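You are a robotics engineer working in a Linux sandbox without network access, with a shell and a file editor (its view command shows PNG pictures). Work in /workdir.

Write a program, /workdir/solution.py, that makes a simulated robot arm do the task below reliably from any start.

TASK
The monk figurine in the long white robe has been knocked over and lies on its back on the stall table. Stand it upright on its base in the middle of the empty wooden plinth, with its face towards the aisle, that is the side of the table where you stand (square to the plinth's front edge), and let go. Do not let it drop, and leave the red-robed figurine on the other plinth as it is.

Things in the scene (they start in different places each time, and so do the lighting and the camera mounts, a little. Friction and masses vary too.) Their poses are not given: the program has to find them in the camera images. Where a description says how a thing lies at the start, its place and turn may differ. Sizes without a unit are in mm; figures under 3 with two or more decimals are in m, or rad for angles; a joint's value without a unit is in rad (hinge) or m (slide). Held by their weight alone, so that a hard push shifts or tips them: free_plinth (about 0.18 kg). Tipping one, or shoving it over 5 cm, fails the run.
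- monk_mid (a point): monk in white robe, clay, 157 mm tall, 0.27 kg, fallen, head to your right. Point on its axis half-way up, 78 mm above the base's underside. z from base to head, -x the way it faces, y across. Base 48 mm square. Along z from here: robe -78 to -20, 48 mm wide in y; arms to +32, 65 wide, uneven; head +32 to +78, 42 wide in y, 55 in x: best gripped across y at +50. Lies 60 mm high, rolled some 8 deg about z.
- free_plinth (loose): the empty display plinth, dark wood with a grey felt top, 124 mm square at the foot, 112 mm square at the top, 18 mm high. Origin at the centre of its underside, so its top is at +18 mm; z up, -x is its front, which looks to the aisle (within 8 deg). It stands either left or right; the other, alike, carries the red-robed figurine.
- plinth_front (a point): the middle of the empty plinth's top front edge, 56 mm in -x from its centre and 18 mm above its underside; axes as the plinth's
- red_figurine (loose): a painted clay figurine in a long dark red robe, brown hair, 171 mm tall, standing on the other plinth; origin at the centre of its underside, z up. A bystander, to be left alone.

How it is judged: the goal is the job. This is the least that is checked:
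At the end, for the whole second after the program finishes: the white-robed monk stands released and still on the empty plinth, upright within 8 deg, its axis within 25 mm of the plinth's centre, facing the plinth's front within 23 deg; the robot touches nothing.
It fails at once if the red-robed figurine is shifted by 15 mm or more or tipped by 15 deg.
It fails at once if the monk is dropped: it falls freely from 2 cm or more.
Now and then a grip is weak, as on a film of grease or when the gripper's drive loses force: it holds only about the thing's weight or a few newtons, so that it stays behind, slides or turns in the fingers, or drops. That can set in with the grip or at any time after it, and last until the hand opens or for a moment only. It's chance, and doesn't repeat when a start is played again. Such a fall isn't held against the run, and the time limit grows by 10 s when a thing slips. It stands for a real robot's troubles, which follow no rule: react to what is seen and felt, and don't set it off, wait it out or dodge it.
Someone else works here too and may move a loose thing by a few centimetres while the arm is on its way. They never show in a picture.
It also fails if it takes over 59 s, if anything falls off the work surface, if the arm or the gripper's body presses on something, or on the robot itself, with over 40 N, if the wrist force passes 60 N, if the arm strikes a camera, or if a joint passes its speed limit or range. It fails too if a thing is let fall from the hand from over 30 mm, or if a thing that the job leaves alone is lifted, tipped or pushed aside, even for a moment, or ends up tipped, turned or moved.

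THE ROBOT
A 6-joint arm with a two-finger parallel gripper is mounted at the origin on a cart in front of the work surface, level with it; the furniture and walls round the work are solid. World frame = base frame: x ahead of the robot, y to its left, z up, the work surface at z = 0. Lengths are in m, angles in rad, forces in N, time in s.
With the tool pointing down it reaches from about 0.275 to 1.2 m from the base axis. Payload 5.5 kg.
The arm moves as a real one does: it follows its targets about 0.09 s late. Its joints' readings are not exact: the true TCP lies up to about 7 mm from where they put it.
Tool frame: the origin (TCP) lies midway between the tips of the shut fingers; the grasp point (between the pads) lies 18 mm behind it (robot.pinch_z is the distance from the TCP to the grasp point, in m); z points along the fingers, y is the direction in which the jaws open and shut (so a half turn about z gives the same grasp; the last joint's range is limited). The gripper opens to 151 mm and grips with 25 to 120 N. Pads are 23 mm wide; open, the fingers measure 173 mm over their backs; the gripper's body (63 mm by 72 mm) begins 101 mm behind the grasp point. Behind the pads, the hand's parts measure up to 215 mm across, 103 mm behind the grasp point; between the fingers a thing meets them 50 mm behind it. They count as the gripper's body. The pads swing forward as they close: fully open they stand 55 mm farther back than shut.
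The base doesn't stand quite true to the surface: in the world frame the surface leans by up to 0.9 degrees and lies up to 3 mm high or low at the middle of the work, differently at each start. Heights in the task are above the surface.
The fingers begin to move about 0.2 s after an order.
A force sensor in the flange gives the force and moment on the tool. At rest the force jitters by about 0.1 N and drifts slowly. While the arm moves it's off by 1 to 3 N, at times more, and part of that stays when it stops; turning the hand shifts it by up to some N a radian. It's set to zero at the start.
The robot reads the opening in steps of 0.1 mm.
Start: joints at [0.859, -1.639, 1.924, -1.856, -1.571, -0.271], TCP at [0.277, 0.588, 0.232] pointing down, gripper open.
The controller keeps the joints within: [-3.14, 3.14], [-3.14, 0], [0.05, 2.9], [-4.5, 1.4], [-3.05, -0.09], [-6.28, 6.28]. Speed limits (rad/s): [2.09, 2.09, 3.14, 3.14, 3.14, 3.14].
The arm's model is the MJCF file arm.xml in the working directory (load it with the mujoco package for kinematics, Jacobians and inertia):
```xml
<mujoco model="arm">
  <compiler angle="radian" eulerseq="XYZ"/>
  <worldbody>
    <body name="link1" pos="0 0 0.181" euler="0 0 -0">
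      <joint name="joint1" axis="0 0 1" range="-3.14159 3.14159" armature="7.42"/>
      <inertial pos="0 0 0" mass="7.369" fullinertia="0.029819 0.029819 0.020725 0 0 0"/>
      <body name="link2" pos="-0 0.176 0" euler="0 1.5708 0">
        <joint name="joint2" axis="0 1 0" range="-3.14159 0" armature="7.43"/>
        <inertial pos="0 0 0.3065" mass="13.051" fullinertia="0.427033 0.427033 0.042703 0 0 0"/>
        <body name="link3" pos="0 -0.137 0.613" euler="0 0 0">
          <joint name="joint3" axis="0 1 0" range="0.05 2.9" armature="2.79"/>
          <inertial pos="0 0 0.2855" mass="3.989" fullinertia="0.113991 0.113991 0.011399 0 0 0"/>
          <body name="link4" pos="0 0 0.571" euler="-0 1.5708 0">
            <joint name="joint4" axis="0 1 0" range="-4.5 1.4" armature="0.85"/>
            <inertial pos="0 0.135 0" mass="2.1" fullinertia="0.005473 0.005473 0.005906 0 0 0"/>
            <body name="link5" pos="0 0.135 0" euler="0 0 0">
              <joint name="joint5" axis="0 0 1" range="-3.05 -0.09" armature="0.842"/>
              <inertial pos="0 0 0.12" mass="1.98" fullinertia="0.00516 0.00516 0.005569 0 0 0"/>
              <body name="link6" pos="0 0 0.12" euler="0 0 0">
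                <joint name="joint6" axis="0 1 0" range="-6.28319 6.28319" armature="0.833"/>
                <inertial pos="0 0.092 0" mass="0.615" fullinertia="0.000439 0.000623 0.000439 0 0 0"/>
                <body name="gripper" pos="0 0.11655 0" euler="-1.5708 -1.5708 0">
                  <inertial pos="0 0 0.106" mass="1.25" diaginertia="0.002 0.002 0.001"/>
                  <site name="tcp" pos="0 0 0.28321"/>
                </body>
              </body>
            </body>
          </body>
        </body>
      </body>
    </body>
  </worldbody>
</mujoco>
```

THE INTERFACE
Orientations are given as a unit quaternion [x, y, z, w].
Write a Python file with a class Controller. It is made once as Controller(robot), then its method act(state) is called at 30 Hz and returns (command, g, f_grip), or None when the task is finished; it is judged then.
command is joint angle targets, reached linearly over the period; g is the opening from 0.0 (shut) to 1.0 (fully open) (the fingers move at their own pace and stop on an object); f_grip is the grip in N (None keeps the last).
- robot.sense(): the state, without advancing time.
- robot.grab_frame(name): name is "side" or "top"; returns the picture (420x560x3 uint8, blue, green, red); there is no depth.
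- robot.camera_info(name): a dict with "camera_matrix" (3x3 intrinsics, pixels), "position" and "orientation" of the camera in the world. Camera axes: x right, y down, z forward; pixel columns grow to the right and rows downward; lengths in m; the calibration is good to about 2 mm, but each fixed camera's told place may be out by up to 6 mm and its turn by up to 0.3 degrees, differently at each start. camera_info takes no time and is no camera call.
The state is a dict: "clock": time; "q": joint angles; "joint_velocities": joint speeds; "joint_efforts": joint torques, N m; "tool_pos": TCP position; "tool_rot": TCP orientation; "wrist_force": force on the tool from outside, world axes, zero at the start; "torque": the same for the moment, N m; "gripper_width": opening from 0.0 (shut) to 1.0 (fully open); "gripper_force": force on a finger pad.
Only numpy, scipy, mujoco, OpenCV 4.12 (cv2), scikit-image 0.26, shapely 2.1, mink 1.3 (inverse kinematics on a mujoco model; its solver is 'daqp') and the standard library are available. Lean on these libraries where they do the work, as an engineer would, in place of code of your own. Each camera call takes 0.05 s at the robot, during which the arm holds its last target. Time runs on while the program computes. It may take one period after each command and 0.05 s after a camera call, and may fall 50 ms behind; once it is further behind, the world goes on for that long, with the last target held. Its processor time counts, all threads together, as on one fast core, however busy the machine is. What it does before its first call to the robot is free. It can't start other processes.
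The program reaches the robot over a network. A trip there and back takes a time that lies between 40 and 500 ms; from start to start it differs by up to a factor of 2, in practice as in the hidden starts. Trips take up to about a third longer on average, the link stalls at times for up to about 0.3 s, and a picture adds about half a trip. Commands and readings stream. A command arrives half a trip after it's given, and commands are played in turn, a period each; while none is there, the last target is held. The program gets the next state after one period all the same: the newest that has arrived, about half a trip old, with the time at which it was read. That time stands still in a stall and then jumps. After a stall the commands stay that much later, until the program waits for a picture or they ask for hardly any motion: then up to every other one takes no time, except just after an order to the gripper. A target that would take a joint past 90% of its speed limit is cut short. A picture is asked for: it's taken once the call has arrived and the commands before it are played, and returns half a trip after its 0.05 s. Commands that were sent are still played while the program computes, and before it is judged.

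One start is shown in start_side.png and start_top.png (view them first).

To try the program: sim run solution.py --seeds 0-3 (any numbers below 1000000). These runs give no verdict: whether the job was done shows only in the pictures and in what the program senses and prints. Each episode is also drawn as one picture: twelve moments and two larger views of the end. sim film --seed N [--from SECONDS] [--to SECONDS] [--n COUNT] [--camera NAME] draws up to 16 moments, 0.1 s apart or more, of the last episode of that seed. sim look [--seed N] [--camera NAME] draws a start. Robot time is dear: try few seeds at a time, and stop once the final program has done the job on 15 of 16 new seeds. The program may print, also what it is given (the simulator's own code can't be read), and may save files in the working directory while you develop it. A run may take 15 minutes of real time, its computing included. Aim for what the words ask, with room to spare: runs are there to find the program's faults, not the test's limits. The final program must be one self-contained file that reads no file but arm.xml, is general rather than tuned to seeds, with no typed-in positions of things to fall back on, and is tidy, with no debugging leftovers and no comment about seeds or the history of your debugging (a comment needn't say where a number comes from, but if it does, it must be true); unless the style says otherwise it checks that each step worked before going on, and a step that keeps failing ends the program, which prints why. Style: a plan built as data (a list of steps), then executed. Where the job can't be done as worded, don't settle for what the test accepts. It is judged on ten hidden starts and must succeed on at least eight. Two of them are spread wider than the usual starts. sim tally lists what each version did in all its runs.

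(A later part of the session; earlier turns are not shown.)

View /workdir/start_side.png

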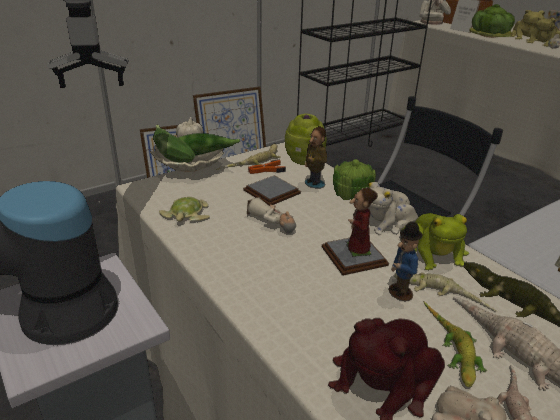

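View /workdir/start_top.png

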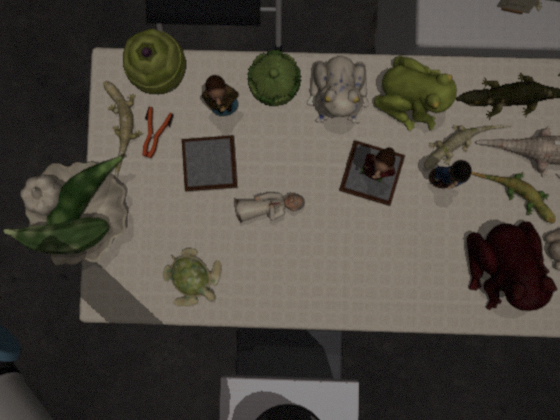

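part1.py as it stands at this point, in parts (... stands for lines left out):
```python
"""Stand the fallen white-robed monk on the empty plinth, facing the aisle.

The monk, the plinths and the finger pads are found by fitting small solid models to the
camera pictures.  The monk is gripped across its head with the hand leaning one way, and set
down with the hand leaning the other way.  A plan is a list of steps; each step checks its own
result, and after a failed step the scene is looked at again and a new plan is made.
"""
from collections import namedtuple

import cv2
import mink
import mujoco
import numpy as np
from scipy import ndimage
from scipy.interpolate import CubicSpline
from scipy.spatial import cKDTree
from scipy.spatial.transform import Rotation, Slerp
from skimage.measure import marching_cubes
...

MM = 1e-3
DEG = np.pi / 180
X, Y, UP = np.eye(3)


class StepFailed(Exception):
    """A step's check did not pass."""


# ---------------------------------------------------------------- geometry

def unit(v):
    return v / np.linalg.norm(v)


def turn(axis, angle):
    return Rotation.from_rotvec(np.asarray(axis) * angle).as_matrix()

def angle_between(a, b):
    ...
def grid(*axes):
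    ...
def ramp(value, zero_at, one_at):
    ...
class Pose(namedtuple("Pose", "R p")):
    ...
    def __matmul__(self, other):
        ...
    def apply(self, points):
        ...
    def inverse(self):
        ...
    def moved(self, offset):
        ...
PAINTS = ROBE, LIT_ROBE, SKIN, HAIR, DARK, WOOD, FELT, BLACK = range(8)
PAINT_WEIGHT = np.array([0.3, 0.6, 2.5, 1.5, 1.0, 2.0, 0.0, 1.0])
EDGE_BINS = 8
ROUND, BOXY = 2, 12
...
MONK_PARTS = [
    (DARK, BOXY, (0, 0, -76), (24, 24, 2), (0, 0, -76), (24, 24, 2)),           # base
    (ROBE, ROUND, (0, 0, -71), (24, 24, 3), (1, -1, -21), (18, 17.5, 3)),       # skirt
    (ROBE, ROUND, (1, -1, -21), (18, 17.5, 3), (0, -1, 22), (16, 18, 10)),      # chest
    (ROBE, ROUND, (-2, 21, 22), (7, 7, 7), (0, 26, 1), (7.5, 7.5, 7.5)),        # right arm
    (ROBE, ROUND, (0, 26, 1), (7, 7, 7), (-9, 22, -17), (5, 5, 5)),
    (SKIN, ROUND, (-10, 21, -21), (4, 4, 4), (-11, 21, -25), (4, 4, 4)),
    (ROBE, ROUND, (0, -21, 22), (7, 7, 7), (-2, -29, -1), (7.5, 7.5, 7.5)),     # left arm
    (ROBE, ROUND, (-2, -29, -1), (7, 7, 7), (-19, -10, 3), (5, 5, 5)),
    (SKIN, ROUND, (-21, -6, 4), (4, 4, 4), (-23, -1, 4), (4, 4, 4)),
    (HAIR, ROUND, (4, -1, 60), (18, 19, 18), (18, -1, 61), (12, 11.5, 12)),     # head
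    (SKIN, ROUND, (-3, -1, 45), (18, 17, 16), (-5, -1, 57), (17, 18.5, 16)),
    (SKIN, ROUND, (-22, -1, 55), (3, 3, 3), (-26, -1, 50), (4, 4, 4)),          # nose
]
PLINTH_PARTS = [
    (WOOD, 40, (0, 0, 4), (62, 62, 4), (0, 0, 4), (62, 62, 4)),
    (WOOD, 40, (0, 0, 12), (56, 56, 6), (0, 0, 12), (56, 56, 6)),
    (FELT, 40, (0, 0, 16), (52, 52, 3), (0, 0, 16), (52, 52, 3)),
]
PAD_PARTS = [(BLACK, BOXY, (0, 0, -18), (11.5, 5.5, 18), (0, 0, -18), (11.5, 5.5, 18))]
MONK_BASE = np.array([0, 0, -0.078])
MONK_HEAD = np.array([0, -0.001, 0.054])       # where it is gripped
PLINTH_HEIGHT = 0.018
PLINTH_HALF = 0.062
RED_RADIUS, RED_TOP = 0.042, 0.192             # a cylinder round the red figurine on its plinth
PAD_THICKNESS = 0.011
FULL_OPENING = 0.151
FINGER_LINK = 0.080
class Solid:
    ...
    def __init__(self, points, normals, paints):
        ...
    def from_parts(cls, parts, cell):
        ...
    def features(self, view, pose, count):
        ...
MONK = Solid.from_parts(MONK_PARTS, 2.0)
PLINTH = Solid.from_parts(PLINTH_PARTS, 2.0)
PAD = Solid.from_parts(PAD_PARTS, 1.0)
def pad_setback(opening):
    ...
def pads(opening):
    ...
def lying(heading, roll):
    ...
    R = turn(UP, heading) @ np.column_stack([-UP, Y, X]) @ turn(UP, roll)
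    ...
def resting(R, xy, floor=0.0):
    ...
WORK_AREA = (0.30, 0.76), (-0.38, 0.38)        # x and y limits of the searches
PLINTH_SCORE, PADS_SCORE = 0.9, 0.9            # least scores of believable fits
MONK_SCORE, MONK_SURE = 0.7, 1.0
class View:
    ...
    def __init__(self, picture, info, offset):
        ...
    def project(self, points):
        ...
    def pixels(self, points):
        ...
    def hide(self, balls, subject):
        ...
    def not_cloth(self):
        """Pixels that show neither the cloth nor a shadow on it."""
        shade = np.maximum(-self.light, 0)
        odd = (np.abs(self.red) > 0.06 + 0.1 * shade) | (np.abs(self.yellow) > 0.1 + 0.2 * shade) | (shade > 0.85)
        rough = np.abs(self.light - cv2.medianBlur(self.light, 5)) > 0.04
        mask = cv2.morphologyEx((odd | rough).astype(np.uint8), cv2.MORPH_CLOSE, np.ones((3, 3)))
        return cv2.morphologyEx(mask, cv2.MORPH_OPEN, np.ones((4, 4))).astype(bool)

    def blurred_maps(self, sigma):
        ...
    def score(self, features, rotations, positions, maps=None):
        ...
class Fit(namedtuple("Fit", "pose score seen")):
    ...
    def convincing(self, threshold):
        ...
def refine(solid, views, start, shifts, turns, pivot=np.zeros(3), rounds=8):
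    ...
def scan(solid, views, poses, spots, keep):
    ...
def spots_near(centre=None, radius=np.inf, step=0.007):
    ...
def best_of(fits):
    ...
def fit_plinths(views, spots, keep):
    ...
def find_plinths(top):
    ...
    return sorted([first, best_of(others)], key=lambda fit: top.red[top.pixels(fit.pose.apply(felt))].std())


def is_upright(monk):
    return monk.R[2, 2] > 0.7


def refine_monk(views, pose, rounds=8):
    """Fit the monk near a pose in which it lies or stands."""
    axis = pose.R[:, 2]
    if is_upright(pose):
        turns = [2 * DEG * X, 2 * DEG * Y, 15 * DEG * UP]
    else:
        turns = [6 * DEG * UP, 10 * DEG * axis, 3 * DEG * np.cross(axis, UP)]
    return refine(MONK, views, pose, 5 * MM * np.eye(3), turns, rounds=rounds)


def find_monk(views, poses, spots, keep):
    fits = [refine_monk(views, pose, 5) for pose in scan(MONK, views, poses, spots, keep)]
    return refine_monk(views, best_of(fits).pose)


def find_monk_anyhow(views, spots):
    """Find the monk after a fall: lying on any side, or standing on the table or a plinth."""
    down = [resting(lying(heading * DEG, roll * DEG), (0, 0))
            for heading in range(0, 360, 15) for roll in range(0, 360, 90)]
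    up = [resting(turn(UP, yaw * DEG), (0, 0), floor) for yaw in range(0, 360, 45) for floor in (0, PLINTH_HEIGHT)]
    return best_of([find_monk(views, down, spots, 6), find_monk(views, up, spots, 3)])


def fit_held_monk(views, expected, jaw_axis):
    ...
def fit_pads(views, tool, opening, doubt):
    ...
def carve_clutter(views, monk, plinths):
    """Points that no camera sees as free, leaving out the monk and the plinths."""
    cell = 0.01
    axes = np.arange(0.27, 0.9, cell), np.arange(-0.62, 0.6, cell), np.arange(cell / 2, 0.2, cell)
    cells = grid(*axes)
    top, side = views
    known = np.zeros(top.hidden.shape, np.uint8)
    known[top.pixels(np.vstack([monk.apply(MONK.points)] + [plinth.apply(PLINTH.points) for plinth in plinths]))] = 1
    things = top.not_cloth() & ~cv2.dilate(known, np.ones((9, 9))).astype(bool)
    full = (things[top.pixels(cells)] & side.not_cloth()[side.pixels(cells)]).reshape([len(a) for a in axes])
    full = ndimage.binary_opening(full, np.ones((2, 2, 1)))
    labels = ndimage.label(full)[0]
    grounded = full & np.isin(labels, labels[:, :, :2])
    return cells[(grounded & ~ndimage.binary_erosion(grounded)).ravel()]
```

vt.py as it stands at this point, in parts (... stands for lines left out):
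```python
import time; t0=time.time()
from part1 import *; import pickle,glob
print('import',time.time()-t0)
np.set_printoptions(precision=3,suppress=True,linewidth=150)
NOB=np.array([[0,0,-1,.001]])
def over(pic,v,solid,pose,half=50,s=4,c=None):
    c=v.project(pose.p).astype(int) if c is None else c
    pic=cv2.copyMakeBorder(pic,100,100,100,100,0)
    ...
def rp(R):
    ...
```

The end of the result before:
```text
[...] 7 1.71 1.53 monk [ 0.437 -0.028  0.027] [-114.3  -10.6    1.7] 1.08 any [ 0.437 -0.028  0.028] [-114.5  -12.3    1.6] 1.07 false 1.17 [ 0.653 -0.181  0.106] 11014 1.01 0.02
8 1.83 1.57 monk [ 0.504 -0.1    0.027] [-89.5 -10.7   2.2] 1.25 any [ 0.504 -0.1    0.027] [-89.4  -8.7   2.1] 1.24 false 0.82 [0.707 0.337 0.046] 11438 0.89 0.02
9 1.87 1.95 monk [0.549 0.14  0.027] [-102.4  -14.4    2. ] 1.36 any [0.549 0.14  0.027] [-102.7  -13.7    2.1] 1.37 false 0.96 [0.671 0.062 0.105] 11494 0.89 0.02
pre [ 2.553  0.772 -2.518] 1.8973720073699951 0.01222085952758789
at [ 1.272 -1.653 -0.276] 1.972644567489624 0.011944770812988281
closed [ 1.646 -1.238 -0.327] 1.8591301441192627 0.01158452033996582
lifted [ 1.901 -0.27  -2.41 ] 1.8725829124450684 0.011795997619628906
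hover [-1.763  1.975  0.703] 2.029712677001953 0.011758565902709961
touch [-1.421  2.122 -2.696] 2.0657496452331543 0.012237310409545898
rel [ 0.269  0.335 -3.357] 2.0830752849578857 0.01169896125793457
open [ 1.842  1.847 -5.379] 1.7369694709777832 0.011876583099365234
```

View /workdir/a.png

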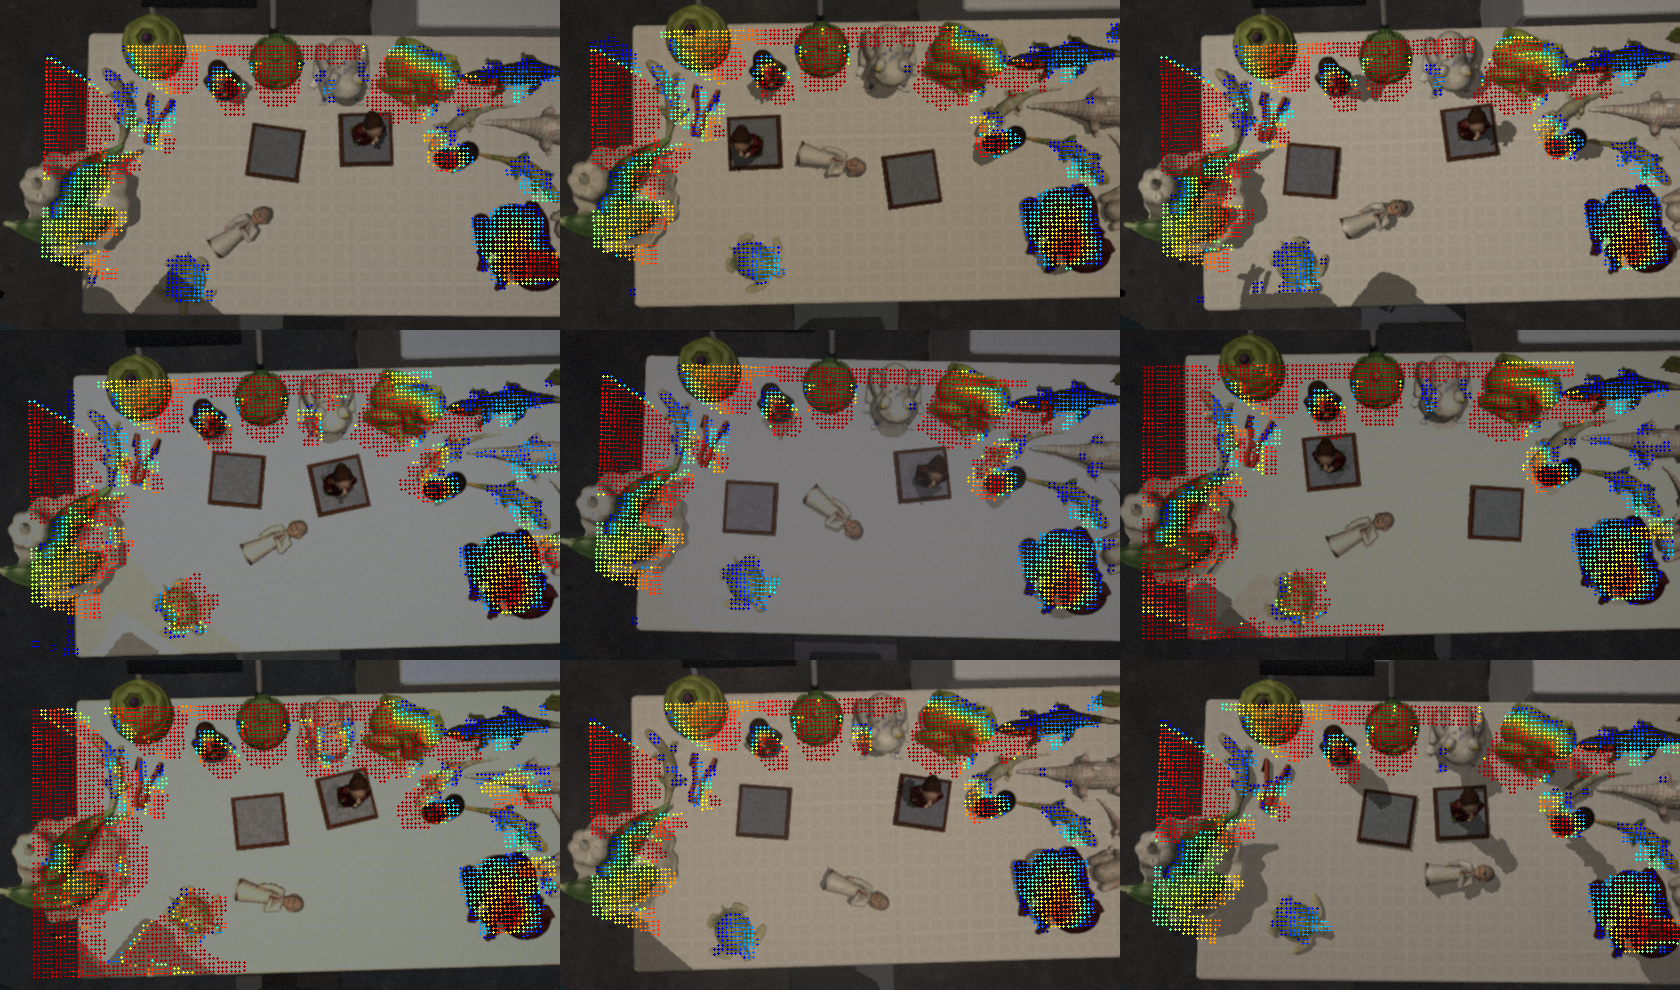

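```bash
cd /workdir; cat > vt3.py <<'E'
from vt import *
o=[]
for k in (3,5,6):
    d=pickle.load(open(f'data/p{k}.pkl','rb'))
    V=[View(d[n][0],d[n+'_info'],np.zeros(3)) for n in('top','side')]
    r=[]
    for v,n in zip(V,('top','side')):
        r+=[d[n][0],np.dstack([v.not_cloth()*255,np.clip(128+v.yellow*400,0,255),np.clip(128+v.red*400,0,255)]).astype(np.uint8)]
    o.append(np.hstack(r))
cv2.imwrite('a.png',np.vstack(o))
E
python vt3.py
```

View /workdir/a.png

```text
import 0.8677408695220947
```

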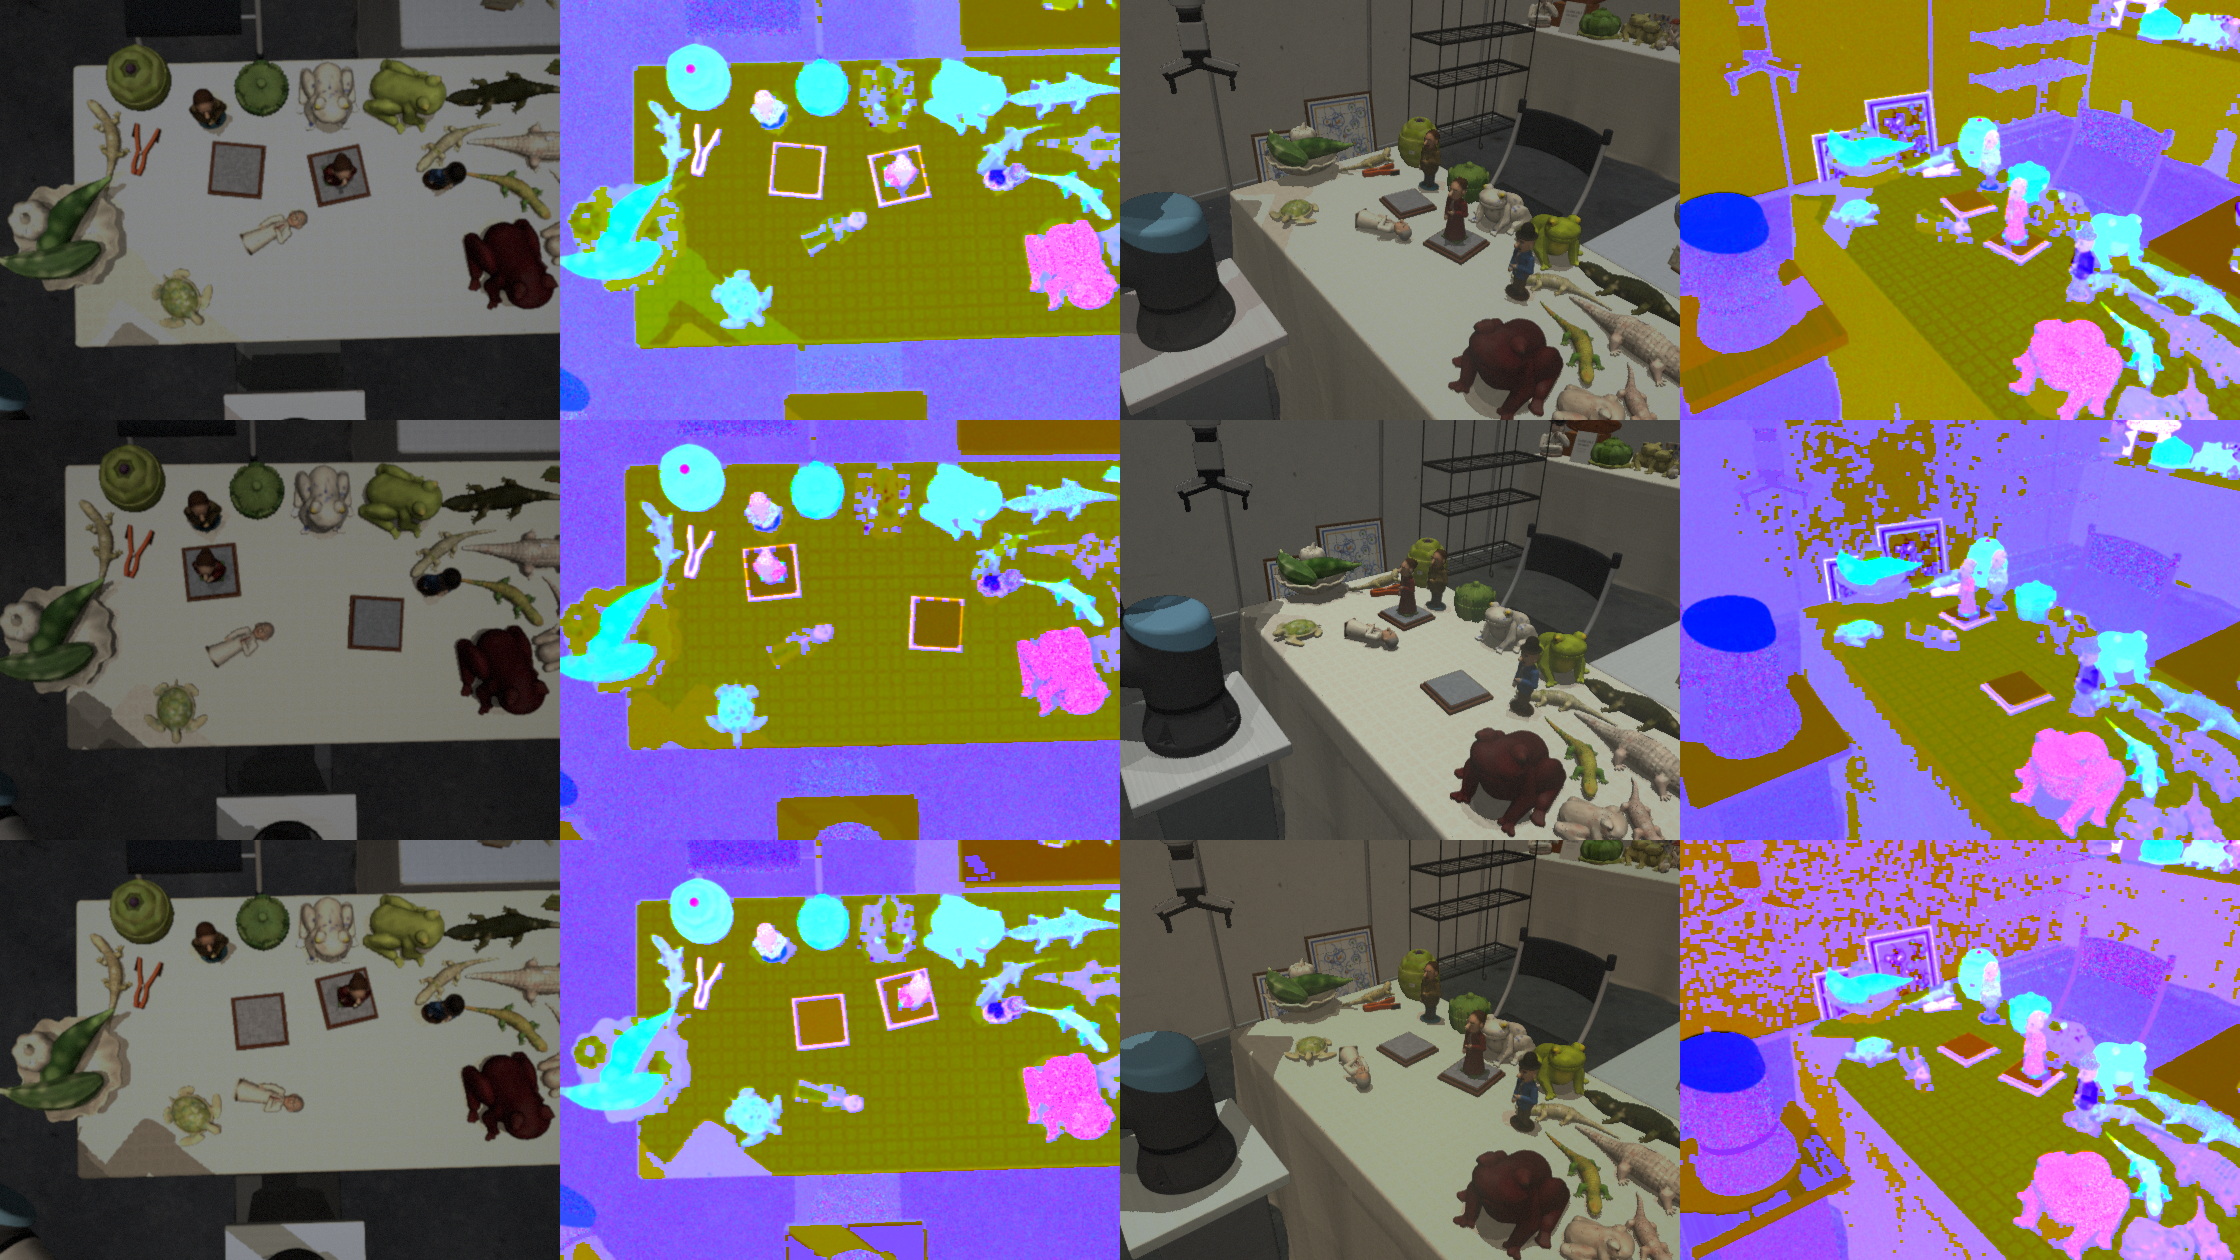

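```bash
cd /workdir; python - <<'E'
s=open('part1.py').read()
s=s.replace("(np.abs(self.red) > 0.06 + 0.1 * shade) | (np.abs(self.yellow) > 0.1 + 0.2 * shade) | (shade > 0.85)","(np.abs(self.red) > 0.1 + 0.2 * shade) | (np.abs(self.yellow) > 0.13 + 0.2 * shade) | (shade > 0.85)")
a=s.index("    full = ndimage.binary_opening(full")
s=s[:a]+'''    standing = np.cumprod(ndimage.binary_closing(full, np.ones((1, 1, 3)), border_value=1), axis=2)
    full &= ndimage.maximum_filter(standing, (7, 7, 3)).astype(bool)            # allows for overhangs
    return cells[(full & ~ndimage.binary_erosion(full)).ravel()]
'''
s=s.replace("def refine_monk(views, pose, rounds=8):\n    \"\"\"Fit the monk near a pose in which it lies or stands.\"\"\"","def refine_monk(views, pose, tilt, rounds=8):\n    \"\"\"Fit the monk near a pose in which it lies or stands; `tilt` is the doubt about its slope.\"\"\"")
s=s.replace("[2 * DEG * X, 2 * DEG * Y, 15 * DEG * UP]","[tilt * X, tilt * Y, 15 * DEG * UP]").replace("10 * DEG * axis, 3 * DEG * np.cross(axis, UP)]","10 * DEG * axis, tilt * np.cross(axis, UP)]")
s=s.replace('''def find_monk(views, poses, spots, keep):
    fits = [refine_monk(views, pose, 5) for pose in scan(MONK, views, poses, spots, keep)]
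    return refine_monk(views, best_of(fits).pose)
''','''def find_monk(views, poses, spots, keep, tilt=0.7 * DEG):
    fits = [refine_monk(views, pose, tilt, 5) for pose in scan(MONK, views, poses, spots, keep)]
    return refine_monk(views, best_of(fits).pose, tilt)
''')
s=s.replace("find_monk(views, down, spots, 6)","find_monk(views, down, spots, 6, 3 * DEG)")
s=s.replace("from collections import namedtuple\n","from collections import namedtuple\nfrom itertools import product\n")
open('part1.py','w').write(s)
E
cat > part2.py <<'E'


# ---------------------------------------------------------------- the arm

JOINT_LOW = np.array([-3.14, -3.14, 0.05, -4.5, -3.05, -6.28]) + 0.08
JOINT_HIGH = np.array([3.14, 0.0, 2.9, 1.4, -0.09, 6.28]) - 0.08
JOINT_SPEED = 0.55 * np.array([2.09, 2.09, 3.14, 3.14, 3.14, 3.14])
PERIOD = 1 / 30

# Capsules round the links: body, one end, the other end, radius.
SHOULDER = [("link1", (0, 0, -0.13), (0, 0, 0.02), 0.09),
            ("link2", (0, -0.1, 0), (0, 0.02, 0), 0.08),
            ("link2", (0, 0, 0), (0, 0, 0.36), 0.06)]
FOREARM = [("link3", (0, 0, 0.1), (0, 0, 0.571), 0.046)]
WRIST = [("link4", (0, -0.02, 0), (0, 0.135, 0), 0.05),
         ("link5", (0, 0, -0.03), (0, 0, 0.12), 0.05),
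         ("link6", (0, -0.02, 0), (0, 0.1, 0), 0.05),
         ("gripper", (0, 0, 0.02), (0, 0, 0.135), 0.045)]
MONK_BALLS = MM * np.array([(x, y, -70, 8) for x in (-19, 19) for y in (-19, 19)]
                           + [(0, 0, -53, 25), (0, 0, -25, 24), (0, -2, 5, 34), (0, 0, 55, 28)], float)


def place_balls(pose, balls):
    return np.column_stack([pose.apply(balls[:, :3]), balls[:, 3]])


def pad_balls(opening):
    y, z = (opening + PAD_THICKNESS) / 2, -pad_setback(opening)
    return np.array([(x, side * y, z - back, 0.007)
                     for side in (-1, 1) for x in (-0.006, 0.006) for back in (0.006, 0.018, 0.030)])


def linkage_balls(opening):
    y, z = opening / 2, -pad_setback(opening)
    finger = [(y + 0.009, z - 0.043, 0.014), (y + 0.012, z - 0.066, 0.024),
              (y / 2 + 0.016, z / 2 - 0.097, 0.026), (0.018, -0.130, 0.030)]
    return np.array([(0, side * a, b, radius) for side in (-1, 1) for a, b, radius in finger])


class Arm:
    """Kinematics in the cameras' frame; `bias` is how far the TCP is seen to be from the model's."""

    def __init__(self):
        self.config = mink.Configuration(mujoco.MjModel.from_xml_path("arm.xml"))
        self.task = mink.FrameTask("tcp", "site", position_cost=1.0, orientation_cost=0.5, lm_damping=1e-3)
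        self.bias = np.zeros(3)
        self.shoulder, self.forearm, self.wrist = (self.fill(part) for part in (SHOULDER, FOREARM, WRIST))

    def fill(self, capsules):
        rows = [(self.config.model.body(name).id, *centre, radius) for name, a, b, radius in capsules
                for centre in np.linspace(a, b, 2 + int(np.linalg.norm(np.subtract(a, b)) / (0.7 * radius)))]
        rows = np.array(rows)
        return rows[:, 0].astype(int), rows[:, 1:4], rows[:, 4]

    def tool(self, q):
        self.config.update(q)
        site = self.config.data.site("tcp")
        return Pose(site.xmat.reshape(3, 3).copy(), site.xpos + self.bias)

    def balls(self, q):
        """The tool's pose, and balls (x, y, z, radius) filling the shoulder, forearm and wrist."""
        tool, data = self.tool(q), self.config.data
        return tool, *(np.column_stack([np.einsum("nij,nj->ni", data.xmat[ids].reshape(-1, 3, 3), centres)
                                        + data.xpos[ids] + self.bias, radii])
                       for ids, centres, radii in (self.shoulder, self.forearm, self.wrist))

    def all_balls(self, q, opening):
        tool, *links = self.balls(q)
        return np.vstack(links + [place_balls(tool, pad_balls(opening)), place_balls(tool, linkage_balls(opening))])

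    def solve(self, pose, q):
        """The joint angles near `q` that reach `pose`, or None."""
        self.config.update(q)
        self.task.set_target(mink.SE3.from_rotation_and_translation(mink.SO3.from_matrix(pose.R), pose.p - self.bias))
        for _ in range(20):
            step = mink.solve_ik(self.config, [self.task], 1.0, "daqp", damping=1e-6, limits=[])
            size = np.abs(step).max()
            self.config.integrate_inplace(step, min(1.0, 0.5 / max(size, 1e-9)))
            if size < 3e-3:
                q = self.config.q
                return q if np.all(q > JOINT_LOW) and np.all(q < JOINT_HIGH) else None
        return None

    def timed(self, path, speed, ramp_time=0.45):
        """Joint targets, one a period, along `path` with a smooth start and stop."""
        tips = np.array([self.tool(q).p for q in path])
        spans = np.maximum((np.abs(np.diff(path, axis=0)) / JOINT_SPEED).max(1),
                           np.linalg.norm(np.diff(tips, axis=0), axis=1) / speed)
        knots = np.r_[0, np.cumsum(spans + 1e-4)]
        rate = np.convolve(np.ones(int(knots[-1] / PERIOD) + 1), np.hanning(int(ramp_time / PERIOD) + 4)[1:-1])
        return CubicSpline(knots, path, bc_type="natural")(np.cumsum(rate) / rate.sum() * knots[-1])


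# ---------------------------------------------------------------- motion planning

STANDOFF = 0.06                                # from the grasp back to where the last look is taken
LIFT = 0.025
HOVER = 0.018                                  # of the monk's base above the place where it will stand
RETREAT = 0.09
MARGIN = 0.010

# `tool` is the tool's pose in the monk's frame; `width` is the head's width between the jaws.
Grasp = namedtuple("Grasp", "tool width opening")


def blend(a, b, rise=0.0):
    """Poses from `a` to `b`, in an arch of height `rise`."""
    count = 3 + int((np.linalg.norm(b.p - a.p) + 2 * rise) / 0.035
                    + Rotation.from_matrix(a.R.T @ b.R).magnitude() / 0.2)
    s = np.linspace(0, 1, count)
    eased = 3 * s ** 2 - 2 * s ** 3 if rise else s
    rotations = Slerp([0, 1], Rotation.from_matrix([a.R, b.R]))(eased).as_matrix()
    return [Pose(R, a.p + e * (b.p - a.p) + 4 * t * (1 - t) * rise * UP) for R, e, t in zip(rotations, eased, s)]


def backed_off(tool, distance):
    return tool.moved(-distance * tool.R[:, 2])


def standing_on(plinth):
    return Pose(plinth.R, plinth.p + PLINTH_HEIGHT * UP - MONK_BASE)


def head_grasp(monk, lean, near, pinch):
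    """A grasp across the head with level jaws.  The hand comes from above a lying monk (from the
    face of a standing one) at lean 0, and along the monk's axis at lean 90 degrees."""
    axis = monk.R[:, 2]
    jaw = monk.R[:, 1] if is_upright(monk) else unit(np.cross(UP, axis))
    approach = np.cos(lean) * np.cross(jaw, axis) - np.sin(lean) * axis
    jaw = jaw * np.copysign(1, jaw @ near.R[:, 1])
    head = monk.apply(MONK_HEAD)
    head[2] = max(head[2], monk.apply(MONK.points)[:, 2].min() + 0.029)
    across = monk.apply(MONK.points[MONK.points[:, 2] > 0.04]) @ jaw
    head += jaw * ((across.max() + across.min()) / 2 - head @ jaw)
    width = np.ptp(across)
    tool = Pose(np.column_stack([np.cross(jaw, approach), jaw, approach]), head + pinch * approach)
    return Grasp(monk.inverse() @ tool, width, width + 0.026)


class Planner:
    """Finds joint paths that keep the arm, and the monk if it is held, clear of things."""

    def __init__(self, arm, clutter, red_plinth, plinth):
        self.arm = arm
        ring = np.linspace(0, 2 * np.pi, 24, endpoint=False)
        red = [(r * np.cos(a), r * np.sin(a), z) for r in (RED_RADIUS, RED_RADIUS / 2) for a in ring
               for z in np.linspace(0.03, RED_TOP, 18)]
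        self.fixed = cKDTree(np.vstack([clutter, red_plinth.apply(np.vstack([red, PLINTH.points[:2500]]))]))
        self.plinth_tree = cKDTree(PLINTH.points[:2500])
        self.plinth = plinth

    def clearance(self, balls, reach=0.12):
        """The least gap between the balls and the things on the table."""
        gaps = np.minimum(self.fixed.query(balls[:, :3], distance_upper_bound=reach)[0],
                          self.plinth_tree.query(self.plinth.inverse().apply(balls[:, :3]),
                                                 distance_upper_bound=reach)[0])
        return (gaps - balls[:, 3]).min()

    def is_clear(self, q, opening, carried, loose):
        """`carried` is a held monk's pose in the tool frame, `loose` the pose of one to steer round."""
        tool, shoulder, forearm, wrist = self.arm.balls(q)
        tips = place_balls(tool, pad_balls(opening))
        body = np.vstack([forearm, wrist, place_balls(tool, linkage_balls(opening))])
        if gap_between(wrist, shoulder) < MARGIN or (body[:, 2] - body[:, 3]).min() < MARGIN:
            return False
        if loose is not None and gap_between(np.vstack([tips, body]), place_balls(loose, MONK_BALLS)) < 0:
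            return False
        if carried is not None:
            body = np.vstack([body, place_balls(tool @ carried, MONK_BALLS)])
        return self.clearance(body) > MARGIN and self.clearance(tips) > 0.001

    def follow(self, q, poses, opening=None, carried=None, loose=None):
        """The joint path through `poses`, or None.  It is checked for clearance if `opening` is given."""
        path = [q]
        for pose in poses[1:]:
            q = self.arm.solve(pose, q)
            if q is None or np.abs(q - path[-1]).max() > 0.6:
                return None
            if opening is not None and not self.is_clear(q, opening, carried, loose):
                return None
            path.append(q)
        return np.array(path)

    def line(self, q, tool, opening=None):
        return self.follow(q, blend(self.arm.tool(q), tool), opening)

    def first_clear(self, q, choices, *checks):
        paths = (self.follow(q, poses, *checks) for poses in choices)
        return next((path for path in paths if path is not None), None)

    def travel(self, q, tool, opening, loose=None):
        """A path for the empty hand."""
        start = self.arm.tool(q)
        least = min(0.2 * np.linalg.norm(tool.p - start.p), 0.1)
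        return self.first_clear(q, (blend(start, tool, least + rise) for rise in (0, 0.08, 0.18)), opening, None, loose)

    def carry(self, q, grasp, goal):
        """A path that takes the held monk to `goal`, as low as there is room for."""
        carried = grasp.tool.inverse()
        monk = self.arm.tool(q) @ carried
        choices = ([pose @ grasp.tool for pose in blend(monk, goal, rise)] for rise in (0, 0.04, 0.1, 0.22))
        return self.first_clear(q, choices, grasp.width, carried)

    def erect(self, q, grasp, goal):
        """Paths that raise the held monk upright over the spot where it lay, its base kept low."""
        carried = grasp.tool.inverse()
        monk = self.arm.tool(q) @ carried
        axis = monk.R[:, 2]
        upright = turn(unit(np.cross(axis, UP)), angle_between(axis, UP)) @ monk.R
        yaw = Rotation.from_matrix(goal.R @ upright.T).as_rotvec()[2]
        low = monk.apply(MONK.points)[:, 2].min()
        for floor, share, shift in product((PLINTH_HEIGHT + HOVER, 0.08, 0.2), (0.5, 0.0, 1.0), (0.0, -0.04, 0.05)):
            poses = blend(monk, Pose(turn(UP, share * yaw) @ upright, monk.p + shift * axis))
            poses = [resting(pose.R, pose.p, z) @ grasp.tool
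                     for pose, z in zip(poses, np.linspace(low, floor, len(poses)))]
            if self.admits(poses[-1], q, grasp.width, carried):
                path = self.follow(q, poses, grasp.width, carried)
                if path is not None:
                    yield path

    def admits(self, tool, q, opening, carried=None):
        """A quick test of a single pose."""
        q = self.arm.solve(tool, q)
        return q is not None and self.is_clear(q, opening, carried, None)

    def deliver(self, q, grasp, goal):
        """The paths from a lifted monk to hovering over `goal`: one to erect it, if needed, and one to carry it."""
        hover = goal.moved(HOVER * UP)
        if not self.admits(hover @ grasp.tool, q, grasp.width, grasp.tool.inverse()):
            return None
        if is_upright(self.arm.tool(q) @ grasp.tool.inverse()) or not is_upright(goal):
            raisings = [np.array([q])]
        else:
            raisings = islice(self.erect(q, grasp, goal), 4)
        for raising in raisings:
            path = self.carry(raising[-1], grasp, hover)
            if path is not None and self.can_let_go(path[-1], grasp, goal):
                return raising, path
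        return None

    def can_let_go(self, q, grasp, goal):
        down = self.line(q, goal.moved(-0.008 * UP) @ grasp.tool)
        return down is not None and self.line(down[-1], backed_off(goal @ grasp.tool, RETREAT),
                                              grasp.opening) is not None

    def can_transfer(self, q, monk, grasp, goal):
        """Whether the monk can be picked up with `grasp` and set down at `goal`."""
        tool = monk @ grasp.tool
        if not self.admits(tool, q, grasp.opening):
            return False
        path = self.travel(q, backed_off(tool, STANDOFF), grasp.opening, monk)
        for target, opening in ((tool, grasp.opening), (tool.moved(lift_height(monk) * UP), None)):
            path = None if path is None else self.line(path[-1], target, opening)
        return path is not None and self.deliver(path[-1], grasp, goal) is not None

    def choose_grasp(self, q, monk, goal, leans, pinch):
        halfway = Pose(turn(UP, 0) @ self.arm.tool(q).R, monk.p)
        for lean in leans:
            grasp = head_grasp(monk, lean * DEG, halfway, pinch)
            if self.can_transfer(q, monk, grasp, goal):
                return grasp
        return None

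    def better_places(self, monk):
        """Poses with free room round them in which the monk would lie across the table, nearest first."""
        heading = np.arctan2(monk.R[1, 2], monk.R[0, 2])
        roll = np.arctan2(monk.R[2, 1], -monk.R[2, 0])
        spots = grid(np.arange(0.44, 0.57, 0.04), np.arange(-0.2, 0.25, 0.05))
        poses = [resting(lying(side * 90 * DEG, roll), spot) for side in (-1, 1) for spot in spots]
        poses = [pose for pose in poses if self.clearance(place_balls(pose, MONK_BALLS)) > 0.03]
        facing = np.array([np.cos(heading), np.sin(heading), 0])
        return sorted(poses, key=lambda pose: np.linalg.norm(pose.p - monk.p) - 0.15 * pose.R[:, 2] @ facing)


def gap_between(a, b):
    return (np.linalg.norm(a[:, None, :3] - b[:, :3], axis=2) - a[:, None, 3] - b[:, 3]).min()


def lift_height(monk):
    if is_upright(monk):
        return max(PLINTH_HEIGHT + HOVER - monk.apply(MONK_BASE)[2], HOVER)
    return LIFT


# ---------------------------------------------------------------- the task

GRIP_FORCE = 90.0
FREE_SPEED, CARRY_SPEED, NEAR_SPEED, TOUCH_SPEED = 0.55, 0.22, 0.07, 0.012
MAX_LEAD = 0.0035                              # of the target over the measured TCP while feeling for contact
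STAND_LEANS = (50, 55, 45, 60, 40, 35, 65, 30)
SHIFT_LEANS = (30, 15, 0, 45, -15)
UPRIGHT_LEANS = (55, 70, 90, 110, 125)
MAX_FAILURES = 6
LAST_TOUCH_UP = 42.0                           # after this time a monk that stands on the plinth is left there

Step = namedtuple("Step", "action args", defaults=[()])

PICK = [Step("reach"), Step("aim"), Step("approach"), Step("grip"), Step("lift"), Step("check_hold")]
PUT = [Step("lower"), Step("release"), Step("retreat")]
ERECT = [Step("erect"), Step("check_hold")]
TO_PLINTH = [Step("carry"), Step("align"), *PUT, Step("check_result")]
TO_TABLE = [Step("carry"), *PUT, Step("locate")]
RECOVER = [Step("put_down"), Step("retreat"), Step("locate")]


class Controller:
    def __init__(self, robot):
        self.robot = robot
        self.arm = Arm()
        self.state = robot.sense()
        self.home = np.array(self.state["q"])
        self.q = self.home.copy()
        self.opening = FULL_OPENING
        self.side_offset = np.zeros(3)         # makes the side camera agree with the top one
        self.hand_doubt = 0.006
        self.planner = self.red_plinth = None
        self.monk = self.grasp = None
        self.stopover = None                   # a place on the table to go to first, if any
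        self.holding = self.at_monk = self.done = False
        self.script = self.run()

    def act(self, state):
        self.state = state
        if next(self.script, "finished") == "finished":
            return None
        return self.q, self.opening / FULL_OPENING, GRIP_FORCE

    def say(self, text):
        print(f"{self.state['clock']:5.1f} s  {text}")

    # ------------------------------------------------------------ plans and their execution

    def run(self):
        plan, failures = [Step("survey")], 0
        while not self.done:
            step = Step("plan")
            try:
                plan = plan or self.make_plan()
                step = plan.pop(0)
                yield from getattr(self, step.action)(*step.args)
            except StepFailed as reason:
                failures += 1
                self.say(f"{step.action} failed: {reason}")
                if failures == MAX_FAILURES:
                    self.say("giving up: too many failed steps")
                    return
                plan = list(RECOVER) if self.planner else [Step("survey")]

    def make_plan(self):
        """Choose a grasp that suits both ends of the move, or else first lay the monk where there is one."""
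        planner, monk, pinch = self.planner, self.monk, self.robot.pinch_z
        goal = standing_on(planner.plinth)
        self.stopover = None
        self.grasp = planner.choose_grasp(self.q, monk, goal, UPRIGHT_LEANS if is_upright(monk) else STAND_LEANS, pinch)
        if self.grasp is not None:
            return PICK + ([] if is_upright(monk) else ERECT) + TO_PLINTH
        if not is_upright(monk):
            for place in planner.better_places(monk)[:12]:
                if planner.choose_grasp(self.q, place, goal, STAND_LEANS[:3], pinch) is not None:
                    self.grasp = planner.choose_grasp(self.q, monk, place, SHIFT_LEANS, pinch)
                    if self.grasp is not None:
                        self.say("no room to stand the monk up from here: moving it first")
                        self.stopover = place
                        return PICK + TO_TABLE
        raise StepFailed("no grasp has a clear path")

    # ------------------------------------------------------------ senses and motion

    @property
    def tool(self):
        return self.arm.tool(self.q)

    @property
    def goal(self):
        return standing_on(self.planner.plinth) if self.stopover is None else self.stopover

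    @property
    def width(self):
        return self.state["gripper_width"] * FULL_OPENING

    def look(self, subject=None):
        """Both cameras' views.  Given the point of interest, pixels where the robot hides it are left out."""
        pictures = {name: self.robot.grab_frame(name) for name in ("top", "side")}
        self.state = self.robot.sense()
        views = [View(pictures[name], self.robot.camera_info(name), offset)
                 for name, offset in (("top", np.zeros(3)), ("side", self.side_offset))]
        if subject is not None:
            tool = self.arm.tool(self.state["q"])
            fit = fit_pads(views, tool, self.width, self.hand_doubt)
            if fit.convincing(PADS_SCORE):
                self.arm.bias = self.arm.bias + fit.pose.p - tool.p
                self.hand_doubt = 0.003
            for view in views:
                view.hide(self.arm.all_balls(self.state["q"], self.width), subject)
        return views

    def track_plinth(self, views):
        fit = best_of(fit_plinths(views, spots_near(self.planner.plinth.p, 0.08), 2))
        if fit.convincing(PLINTH_SCORE) and np.linalg.norm(fit.pose.p - self.red_plinth.p) > 0.1:
            self.planner.plinth = fit.pose
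        return fit.convincing(PLINTH_SCORE)

    def free_spots(self, centre=None, radius=np.inf):
        spots = spots_near(centre, radius)
        return spots[np.linalg.norm(spots - self.red_plinth.p[:2], axis=1) > 0.06]

    def pause(self, seconds):
        for _ in range(round(seconds / PERIOD)):
            yield

    def settle(self):
        """Wait until the arm is seen to have arrived."""
        for _ in range(45):
            yield
            if np.abs(self.state["joint_velocities"]).max() < 0.012 and np.abs(self.state["q"] - self.q).max() < 0.004:
                return

    def move(self, path, speed, trouble=None):
        """Follow a joint path.  Brake and fail if the monk is lost or `trouble` returns a reason."""
        if path is None:
            raise StepFailed("no clear path")
        targets = self.arm.timed(path, speed)
        for i, self.q in enumerate(targets):
            yield
            reason = self.lost() or (trouble and trouble())
            if reason:
                for ahead in np.cumsum(np.linspace(0.8, 0.2, 4)):
                    self.q = np.array([np.interp(i + ahead, range(len(targets)), joint) for joint in targets.T])
                    yield
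                raise StepFailed(reason)

    def lost(self):
        if self.holding and self.width < 0.015:
            self.holding = False
            return "the monk has left the fingers"
        return None

    def feel_along(self, direction, distance, threshold):
        """Creep on until a push of `threshold` resists, and rest there.  Returns whether it did."""
        yield from self.settle()
        rest = yield from self.mean_force(4)
        start, travelled, pushes = self.tool, 0.0, 0
        for _ in range(200):
            reached = (self.arm.tool(self.state["q"]).p - start.p) @ direction
            pushes = pushes + 1 if (rest - self.state["wrist_force"]) @ direction > threshold else 0
            if pushes >= 2:
                self.aim_at(start.moved((reached + 0.0002) * direction))
                yield from self.pause(0.2)
                return True
            if reached > distance - 0.0007:
                return False
            if self.lost():
                raise StepFailed("the monk has left the fingers")
            travelled = max(travelled, min(travelled + TOUCH_SPEED * PERIOD, reached + MAX_LEAD, distance))
            self.aim_at(start.moved(travelled * direction))
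            yield
        raise StepFailed("the arm does not follow")

    def mean_force(self, count):
        forces = []
        for _ in range(count):
            yield
            forces.append(self.state["wrist_force"])
        return np.mean(forces, 0)

    def aim_at(self, tool):
        q = self.arm.solve(tool, self.q)
        if q is None:
            raise StepFailed("out of reach")
        self.q = q

    def wait_for_fingers(self, arrived):
        for _ in range(60):
            yield
            if arrived():
                return
        raise StepFailed(f"the fingers stay at {self.width / MM:.0f} mm")

    # ------------------------------------------------------------ steps

    def survey(self):
        """Find the plinths, the monk and the other things, with the arm out of the way."""
        yield
        top, side = views = self.look()
        plinth, red_plinth = (fit.pose for fit in find_plinths(top))
        from_side = refine(PLINTH, [side], plinth, [8 * MM * X, 8 * MM * Y], [])
        if from_side.convincing(PLINTH_SCORE):
            self.side_offset = self.side_offset + plinth.p - from_side.pose.p
            side.pose = side.pose.moved(plinth.p - from_side.pose.p)
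        self.red_plinth = red_plinth
        on_its_back = [resting(lying(heading * DEG, -8 * DEG), (0, 0)) for heading in range(-174, 0, 12)]
        fit = find_monk(views, on_its_back, self.free_spots(), 3)
        if not fit.convincing(MONK_SCORE):
            raise StepFailed("cannot see the monk")
        self.monk = fit.pose
        self.planner = Planner(self.arm, carve_clutter(views, self.monk, [plinth, red_plinth]), red_plinth, plinth)

    def reach(self):
        self.opening = self.grasp.opening
        standoff = backed_off(self.monk @ self.grasp.tool, STANDOFF)
        yield from self.move(self.planner.travel(self.q, standoff, max(self.opening, self.width), self.monk), FREE_SPEED)
        yield from self.settle()

    def aim(self):
        """Look at the monk and the fingers together, and follow the monk if it has been moved."""
        views = self.look(self.monk.p)
        self.track_plinth(views)
        turned = [Pose(turn(UP, yaw * DEG) @ self.monk.R, self.monk.p) for yaw in range(-30, 31, 10)]
        fit = find_monk(views, turned, self.free_spots(self.monk.p, 0.09), 2)
        if not fit.convincing(MONK_SCORE):
            raise StepFailed("the monk is not where it was")
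        shift = np.linalg.norm(fit.pose.apply(MONK_HEAD) - self.monk.apply(MONK_HEAD))
        lean = np.arcsin(-self.grasp.tool.R[2, 2])
        if is_upright(self.monk):
            lean = np.arctan2(-self.grasp.tool.R[2, 2], self.grasp.tool.R[0, 2])
        self.monk = fit.pose
        if shift > 0.012:
            raise Replan(f"the monk has moved by {shift / MM:.0f} mm")
        self.grasp = head_grasp(self.monk, lean, self.tool, self.robot.pinch_z)
        yield from self.move(self.planner.line(self.q, backed_off(self.monk @ self.grasp.tool, STANDOFF - 0.012)), NEAR_SPEED)

    def approach(self):
        tool, rest, last_bit = self.monk @ self.grasp.tool, self.state["wrist_force"], 0.008
        self.at_monk = True
        yield from self.move(self.planner.line(self.q, backed_off(tool, last_bit)), NEAR_SPEED,
                             lambda: np.linalg.norm(self.state["wrist_force"] - rest) > 8 and "the fingers hit something")
        if (yield from self.feel_along(tool.R[:, 2], last_bit, 4.0)):
            yield from self.move(self.planner.line(self.q, backed_off(self.tool, 0.004)), NEAR_SPEED)

    def grip(self):
        self.opening = 0.0
        widths = []

        def stopped():
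            widths.append(self.width)
            return len(widths) > 6 and np.ptp(widths[-6:]) < 0.5 * MM and self.width < self.grasp.opening - 0.004

        yield from self.wait_for_fingers(stopped)
        if not -0.016 < self.width - self.grasp.width < 0.008:
            raise StepFailed(f"the fingers closed to {self.width / MM:.0f} mm, which is not the head")
        self.grasp = self.grasp._replace(tool=self.monk.inverse() @ self.tool)
        self.holding = True

    def lift(self):
        yield from self.move(self.planner.line(self.q, self.tool.moved(lift_height(self.monk) * UP)), NEAR_SPEED)

    def measure_hold(self):
        """See how the monk sits in the fingers.  Returns the views, and how far it has swung and slid."""
        yield from self.settle()
        views = self.look((self.tool @ self.grasp.tool.inverse()).p)
        if self.lost():
            raise StepFailed("the monk has left the fingers")
        tool = self.arm.tool(self.state["q"])
        expected = tool @ self.grasp.tool.inverse()
        fit = fit_held_monk(views, expected, tool.R[:, 1])
        if not fit.convincing(MONK_SCORE):
            raise StepFailed("cannot see the monk in the fingers")
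        self.monk = fit.pose
        self.grasp = self.grasp._replace(tool=fit.pose.inverse() @ tool)
        return (views, angle_between(fit.pose.R[:, 2], expected.R[:, 2]),
                np.linalg.norm(fit.pose.apply(MONK_HEAD) - expected.apply(MONK_HEAD)))

    def check_hold(self):
        views, swing, slide = yield from self.measure_hold()
        self.track_plinth(views)
        if swing > 8 * DEG or slide > 0.010:
            raise StepFailed(f"the monk has slipped in the fingers by {swing / DEG:.0f} deg and {slide / MM:.0f} mm")

    def erect(self):
        paths = self.planner.deliver(self.q, self.grasp, self.goal)
        yield from self.move(paths and paths[0], CARRY_SPEED)

    def carry(self):
        yield from self.move(self.planner.carry(self.q, self.grasp, self.goal.moved(HOVER * UP)), CARRY_SPEED)

    def align(self):
        """Look at the held monk and the plinth together, and bring the one square over the other."""
        for _ in range(3):
            views, _, _ = yield from self.measure_hold()
            if not self.track_plinth(views):
                raise StepFailed("cannot see the plinth")
            hover = self.goal.moved(HOVER * UP)
            near = (np.linalg.norm(hover.p - self.monk.p) < 0.012 and angle_between(self.monk.R[:, 2], UP) < 5 * DEG)
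            yield from self.move(self.planner.line(self.q, hover @ self.grasp.tool), 2 * NEAR_SPEED)
            if near:
                return
        raise StepFailed("the monk keeps shifting in the fingers")

    def lower(self, floor=None):
        """Go down until the monk is felt to rest on something."""
        if floor is None:
            floor = self.goal.apply(MONK.points)[:, 2].min()
        gap = (self.tool @ self.grasp.tool.inverse()).apply(MONK.points)[:, 2].min() - floor
        if gap > 0.014:
            yield from self.move(self.planner.line(self.q, self.tool.moved((0.010 - gap) * UP)), NEAR_SPEED)
            gap = 0.010
        if not (yield from self.feel_along(-UP, max(gap, 0) + 0.012, 1.8)):
            raise StepFailed("felt nothing under the monk")

    def release(self):
        if self.holding:
            self.monk = self.tool @ self.grasp.tool.inverse()
        self.holding = False
        self.opening = self.grasp.opening + 0.006
        yield from self.wait_for_fingers(lambda: self.width > self.opening - 0.003)

    def put_down(self):
        """After a failure: set a held monk down where it is, upright or lying, and open the fingers."""
        self.lost()
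        if self.holding:
            self.holding, monk = True, self.tool @ self.grasp.tool.inverse()
            if is_upright(monk):
                upright = turn(unit(np.cross(monk.R[:, 2], UP)), angle_between(monk.R[:, 2], UP)) @ monk.R
                monk = Pose(upright, monk.apply(MONK_HEAD) - upright @ MONK_HEAD)
                yield from self.move(self.planner.line(self.q, monk @ self.grasp.tool), 2 * NEAR_SPEED)
            over_plinth = np.abs(self.planner.plinth.inverse().apply(monk.p)[:2]).max() < PLINTH_HALF + 0.024
            yield from self.lower(PLINTH_HEIGHT if over_plinth else 0.0)
        if self.at_monk:
            yield from self.release()

    def retreat(self):
        if self.at_monk:
            paths = (self.planner.line(self.q, tool) for tool in (backed_off(self.tool, RETREAT), self.tool.moved(RETREAT * UP)))
            yield from self.move(next((path for path in paths if path is not None), None), CARRY_SPEED)
        self.at_monk = False

    def locate(self):
        """Find the monk however it has come to rest; if the arm hides it, move the arm away."""
        for near in (True, False):
            yield from self.settle()
            centre = self.monk.p if self.grasp is None else (self.monk.p + self.tool.p) / 2
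            views = self.look(centre)
            self.track_plinth(views)
            fit = find_monk_anyhow(views, self.free_spots(centre, 0.22) if near else self.free_spots())
            if fit.convincing(MONK_SURE) and fit.seen > 0.7 if near else fit.convincing(MONK_SCORE):
                self.monk = fit.pose
                if self.is_in_place():
                    self.done = True
                return
            if near:
                yield from self.move(self.planner.travel(self.q, self.arm.tool(self.home), self.width), FREE_SPEED)
        raise StepFailed("cannot see the monk")

    def is_in_place(self):
        error = self.goal_error()
        return error[0] < 0.010 and error[1] < 12 * DEG and error[2] < 6 * DEG

    def goal_error(self):
        goal = standing_on(self.planner.plinth)
        return (np.linalg.norm((self.monk.p - goal.p)[:2]), angle_between(self.monk.R[:, 0], goal.R[:, 0]),
                angle_between(self.monk.R[:, 2], UP))

    def check_result(self):
        yield from self.settle()
        views = self.look(self.monk.p)
        self.track_plinth(views)
        fit = refine_monk(views, Pose(self.goal.R, self.monk.p), 1.5 * DEG)
        if not fit.convincing(MONK_SCORE):
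            raise StepFailed("the monk is not standing where it was put")
        self.monk = fit.pose
        offset, yaw, tilt = self.goal_error()
        self.say(f"the monk stands {offset / MM:.0f} mm from the middle, turned {yaw / DEG:.0f} deg, leaning {tilt / DEG:.0f} deg")
        self.done = self.is_in_place() or self.state["clock"] > LAST_TOUCH_UP
E
python - <<'E'
s=open('/workdir/part1.py').read()
s=s.replace("import product","import islice, product").replace('''    """A step's check did not pass."""
''','''    """A step's check did not pass."""


class Replan(StepFailed):
    """The scene has changed, and where things are now is already known."""
''')
open('/workdir/part1.py','w').write(s)
s=open('/workdir/part2.py').read()
s=s.replace('''                plan = list(RECOVER) if self.planner else [Step("survey")]''','''                plan = [] if isinstance(reason, Replan) else list(RECOVER) if self.planner else [Step("survey")]''')
s=s.replace("        halfway = Pose(turn(UP, 0) @ self.arm.tool(q).R, monk.p)\n","").replace("lean * DEG, halfway, pinch","lean * DEG, self.arm.tool(q), pinch")
open('/workdir/part2.py','w').write(s)
E
cat part1.py part2.py > solution.py; rm part2.py; sed -i 's/from part1 import/from solution import/' vt.py; rm part1.py
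cat > pt.py <<'E'
from vt import *
import solution as S
class Fake:
    pinch_z=.018
    def __init__(s,d): s.d=d
    def sense(s): return s.d['st']
    def grab_frame(s,n): return s.d[n][0]
    def camera_info(s,n): return s.d[n+'_info']
def load(k):
    c=Controller(Fake(pickle.load(open(f'data/p{k}.pkl','rb')))); list(c.survey()); return c
def lean(c): return round(np.arctan2(-c.grasp.tool.R[2,2],np.hypot(*c.grasp.tool.R[:2,2]))/DEG)
if __name__=='__main__':
  for k in range(10):
    t0=time.time(); c=load(k); t1=time.time()
    try: p=c.make_plan(); print(k,len(p),lean(c),round(c.grasp.width,3),c.monk.p,rp(c.monk.R),c.planner.plinth.p,round(t1-t0,2),round(time.time()-t1,2))
    except StepFailed as e: print(k,e,time.time()-t1)
E
OMP_NUM_THREADS=1 python pt.py
```

```text
import 0.945976972579956
0 14 45 0.039 [0.466 0.131 0.029] [-55.3 -10.3   1.8] [0.64  0.056 0.   ] 0.51 0.03
1 14 50 0.04 [0.589 0.044 0.022] [-106.4  -17.5    2.9] [ 0.542 -0.138  0.   ] 0.46 0.03
2 14 50 0.039 [0.479 0.092 0.025] [-71.6  -8.5   1. ] [0.589 0.239 0.   ] 0.46 0.03
  0.0 s  no room to stand the monk up from here: moving it first
3 11 15 0.04 [0.516 0.035 0.027] [-66.9 -11.7   1.5] [0.654 0.119 0.   ] 0.47 0.13
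4 14 50 0.039 [0.548 0.032 0.025] [-129.4  -10.5    1.9] [0.557 0.232 0.   ] 0.45 0.03
5 14 50 0.039 [0.505 0.095 0.031] [-66.1  -8.4   0.6] [ 0.541 -0.213  0.   ] 0.44 0.03
6 14 50 0.039 [0.438 0.045 0.027] [-106.2   -9.9    1.1] [0.615 0.066 0.   ] 0.47 0.03
7 14 50 0.04 [ 0.437 -0.028  0.027] [-114.4  -12.     1.6] [0.631 0.187 0.   ] 0.51 0.03
8 14 50 0.039 [ 0.504 -0.1    0.027] [-89.3  -9.2   1.9] [0.628 0.065 0.   ] 0.46 0.03
9 14 50 0.04 [0.549 0.139 0.028] [-102.6  -14.1    1.7] [ 0.589 -0.122  0.   ] 0.47 0.03
```

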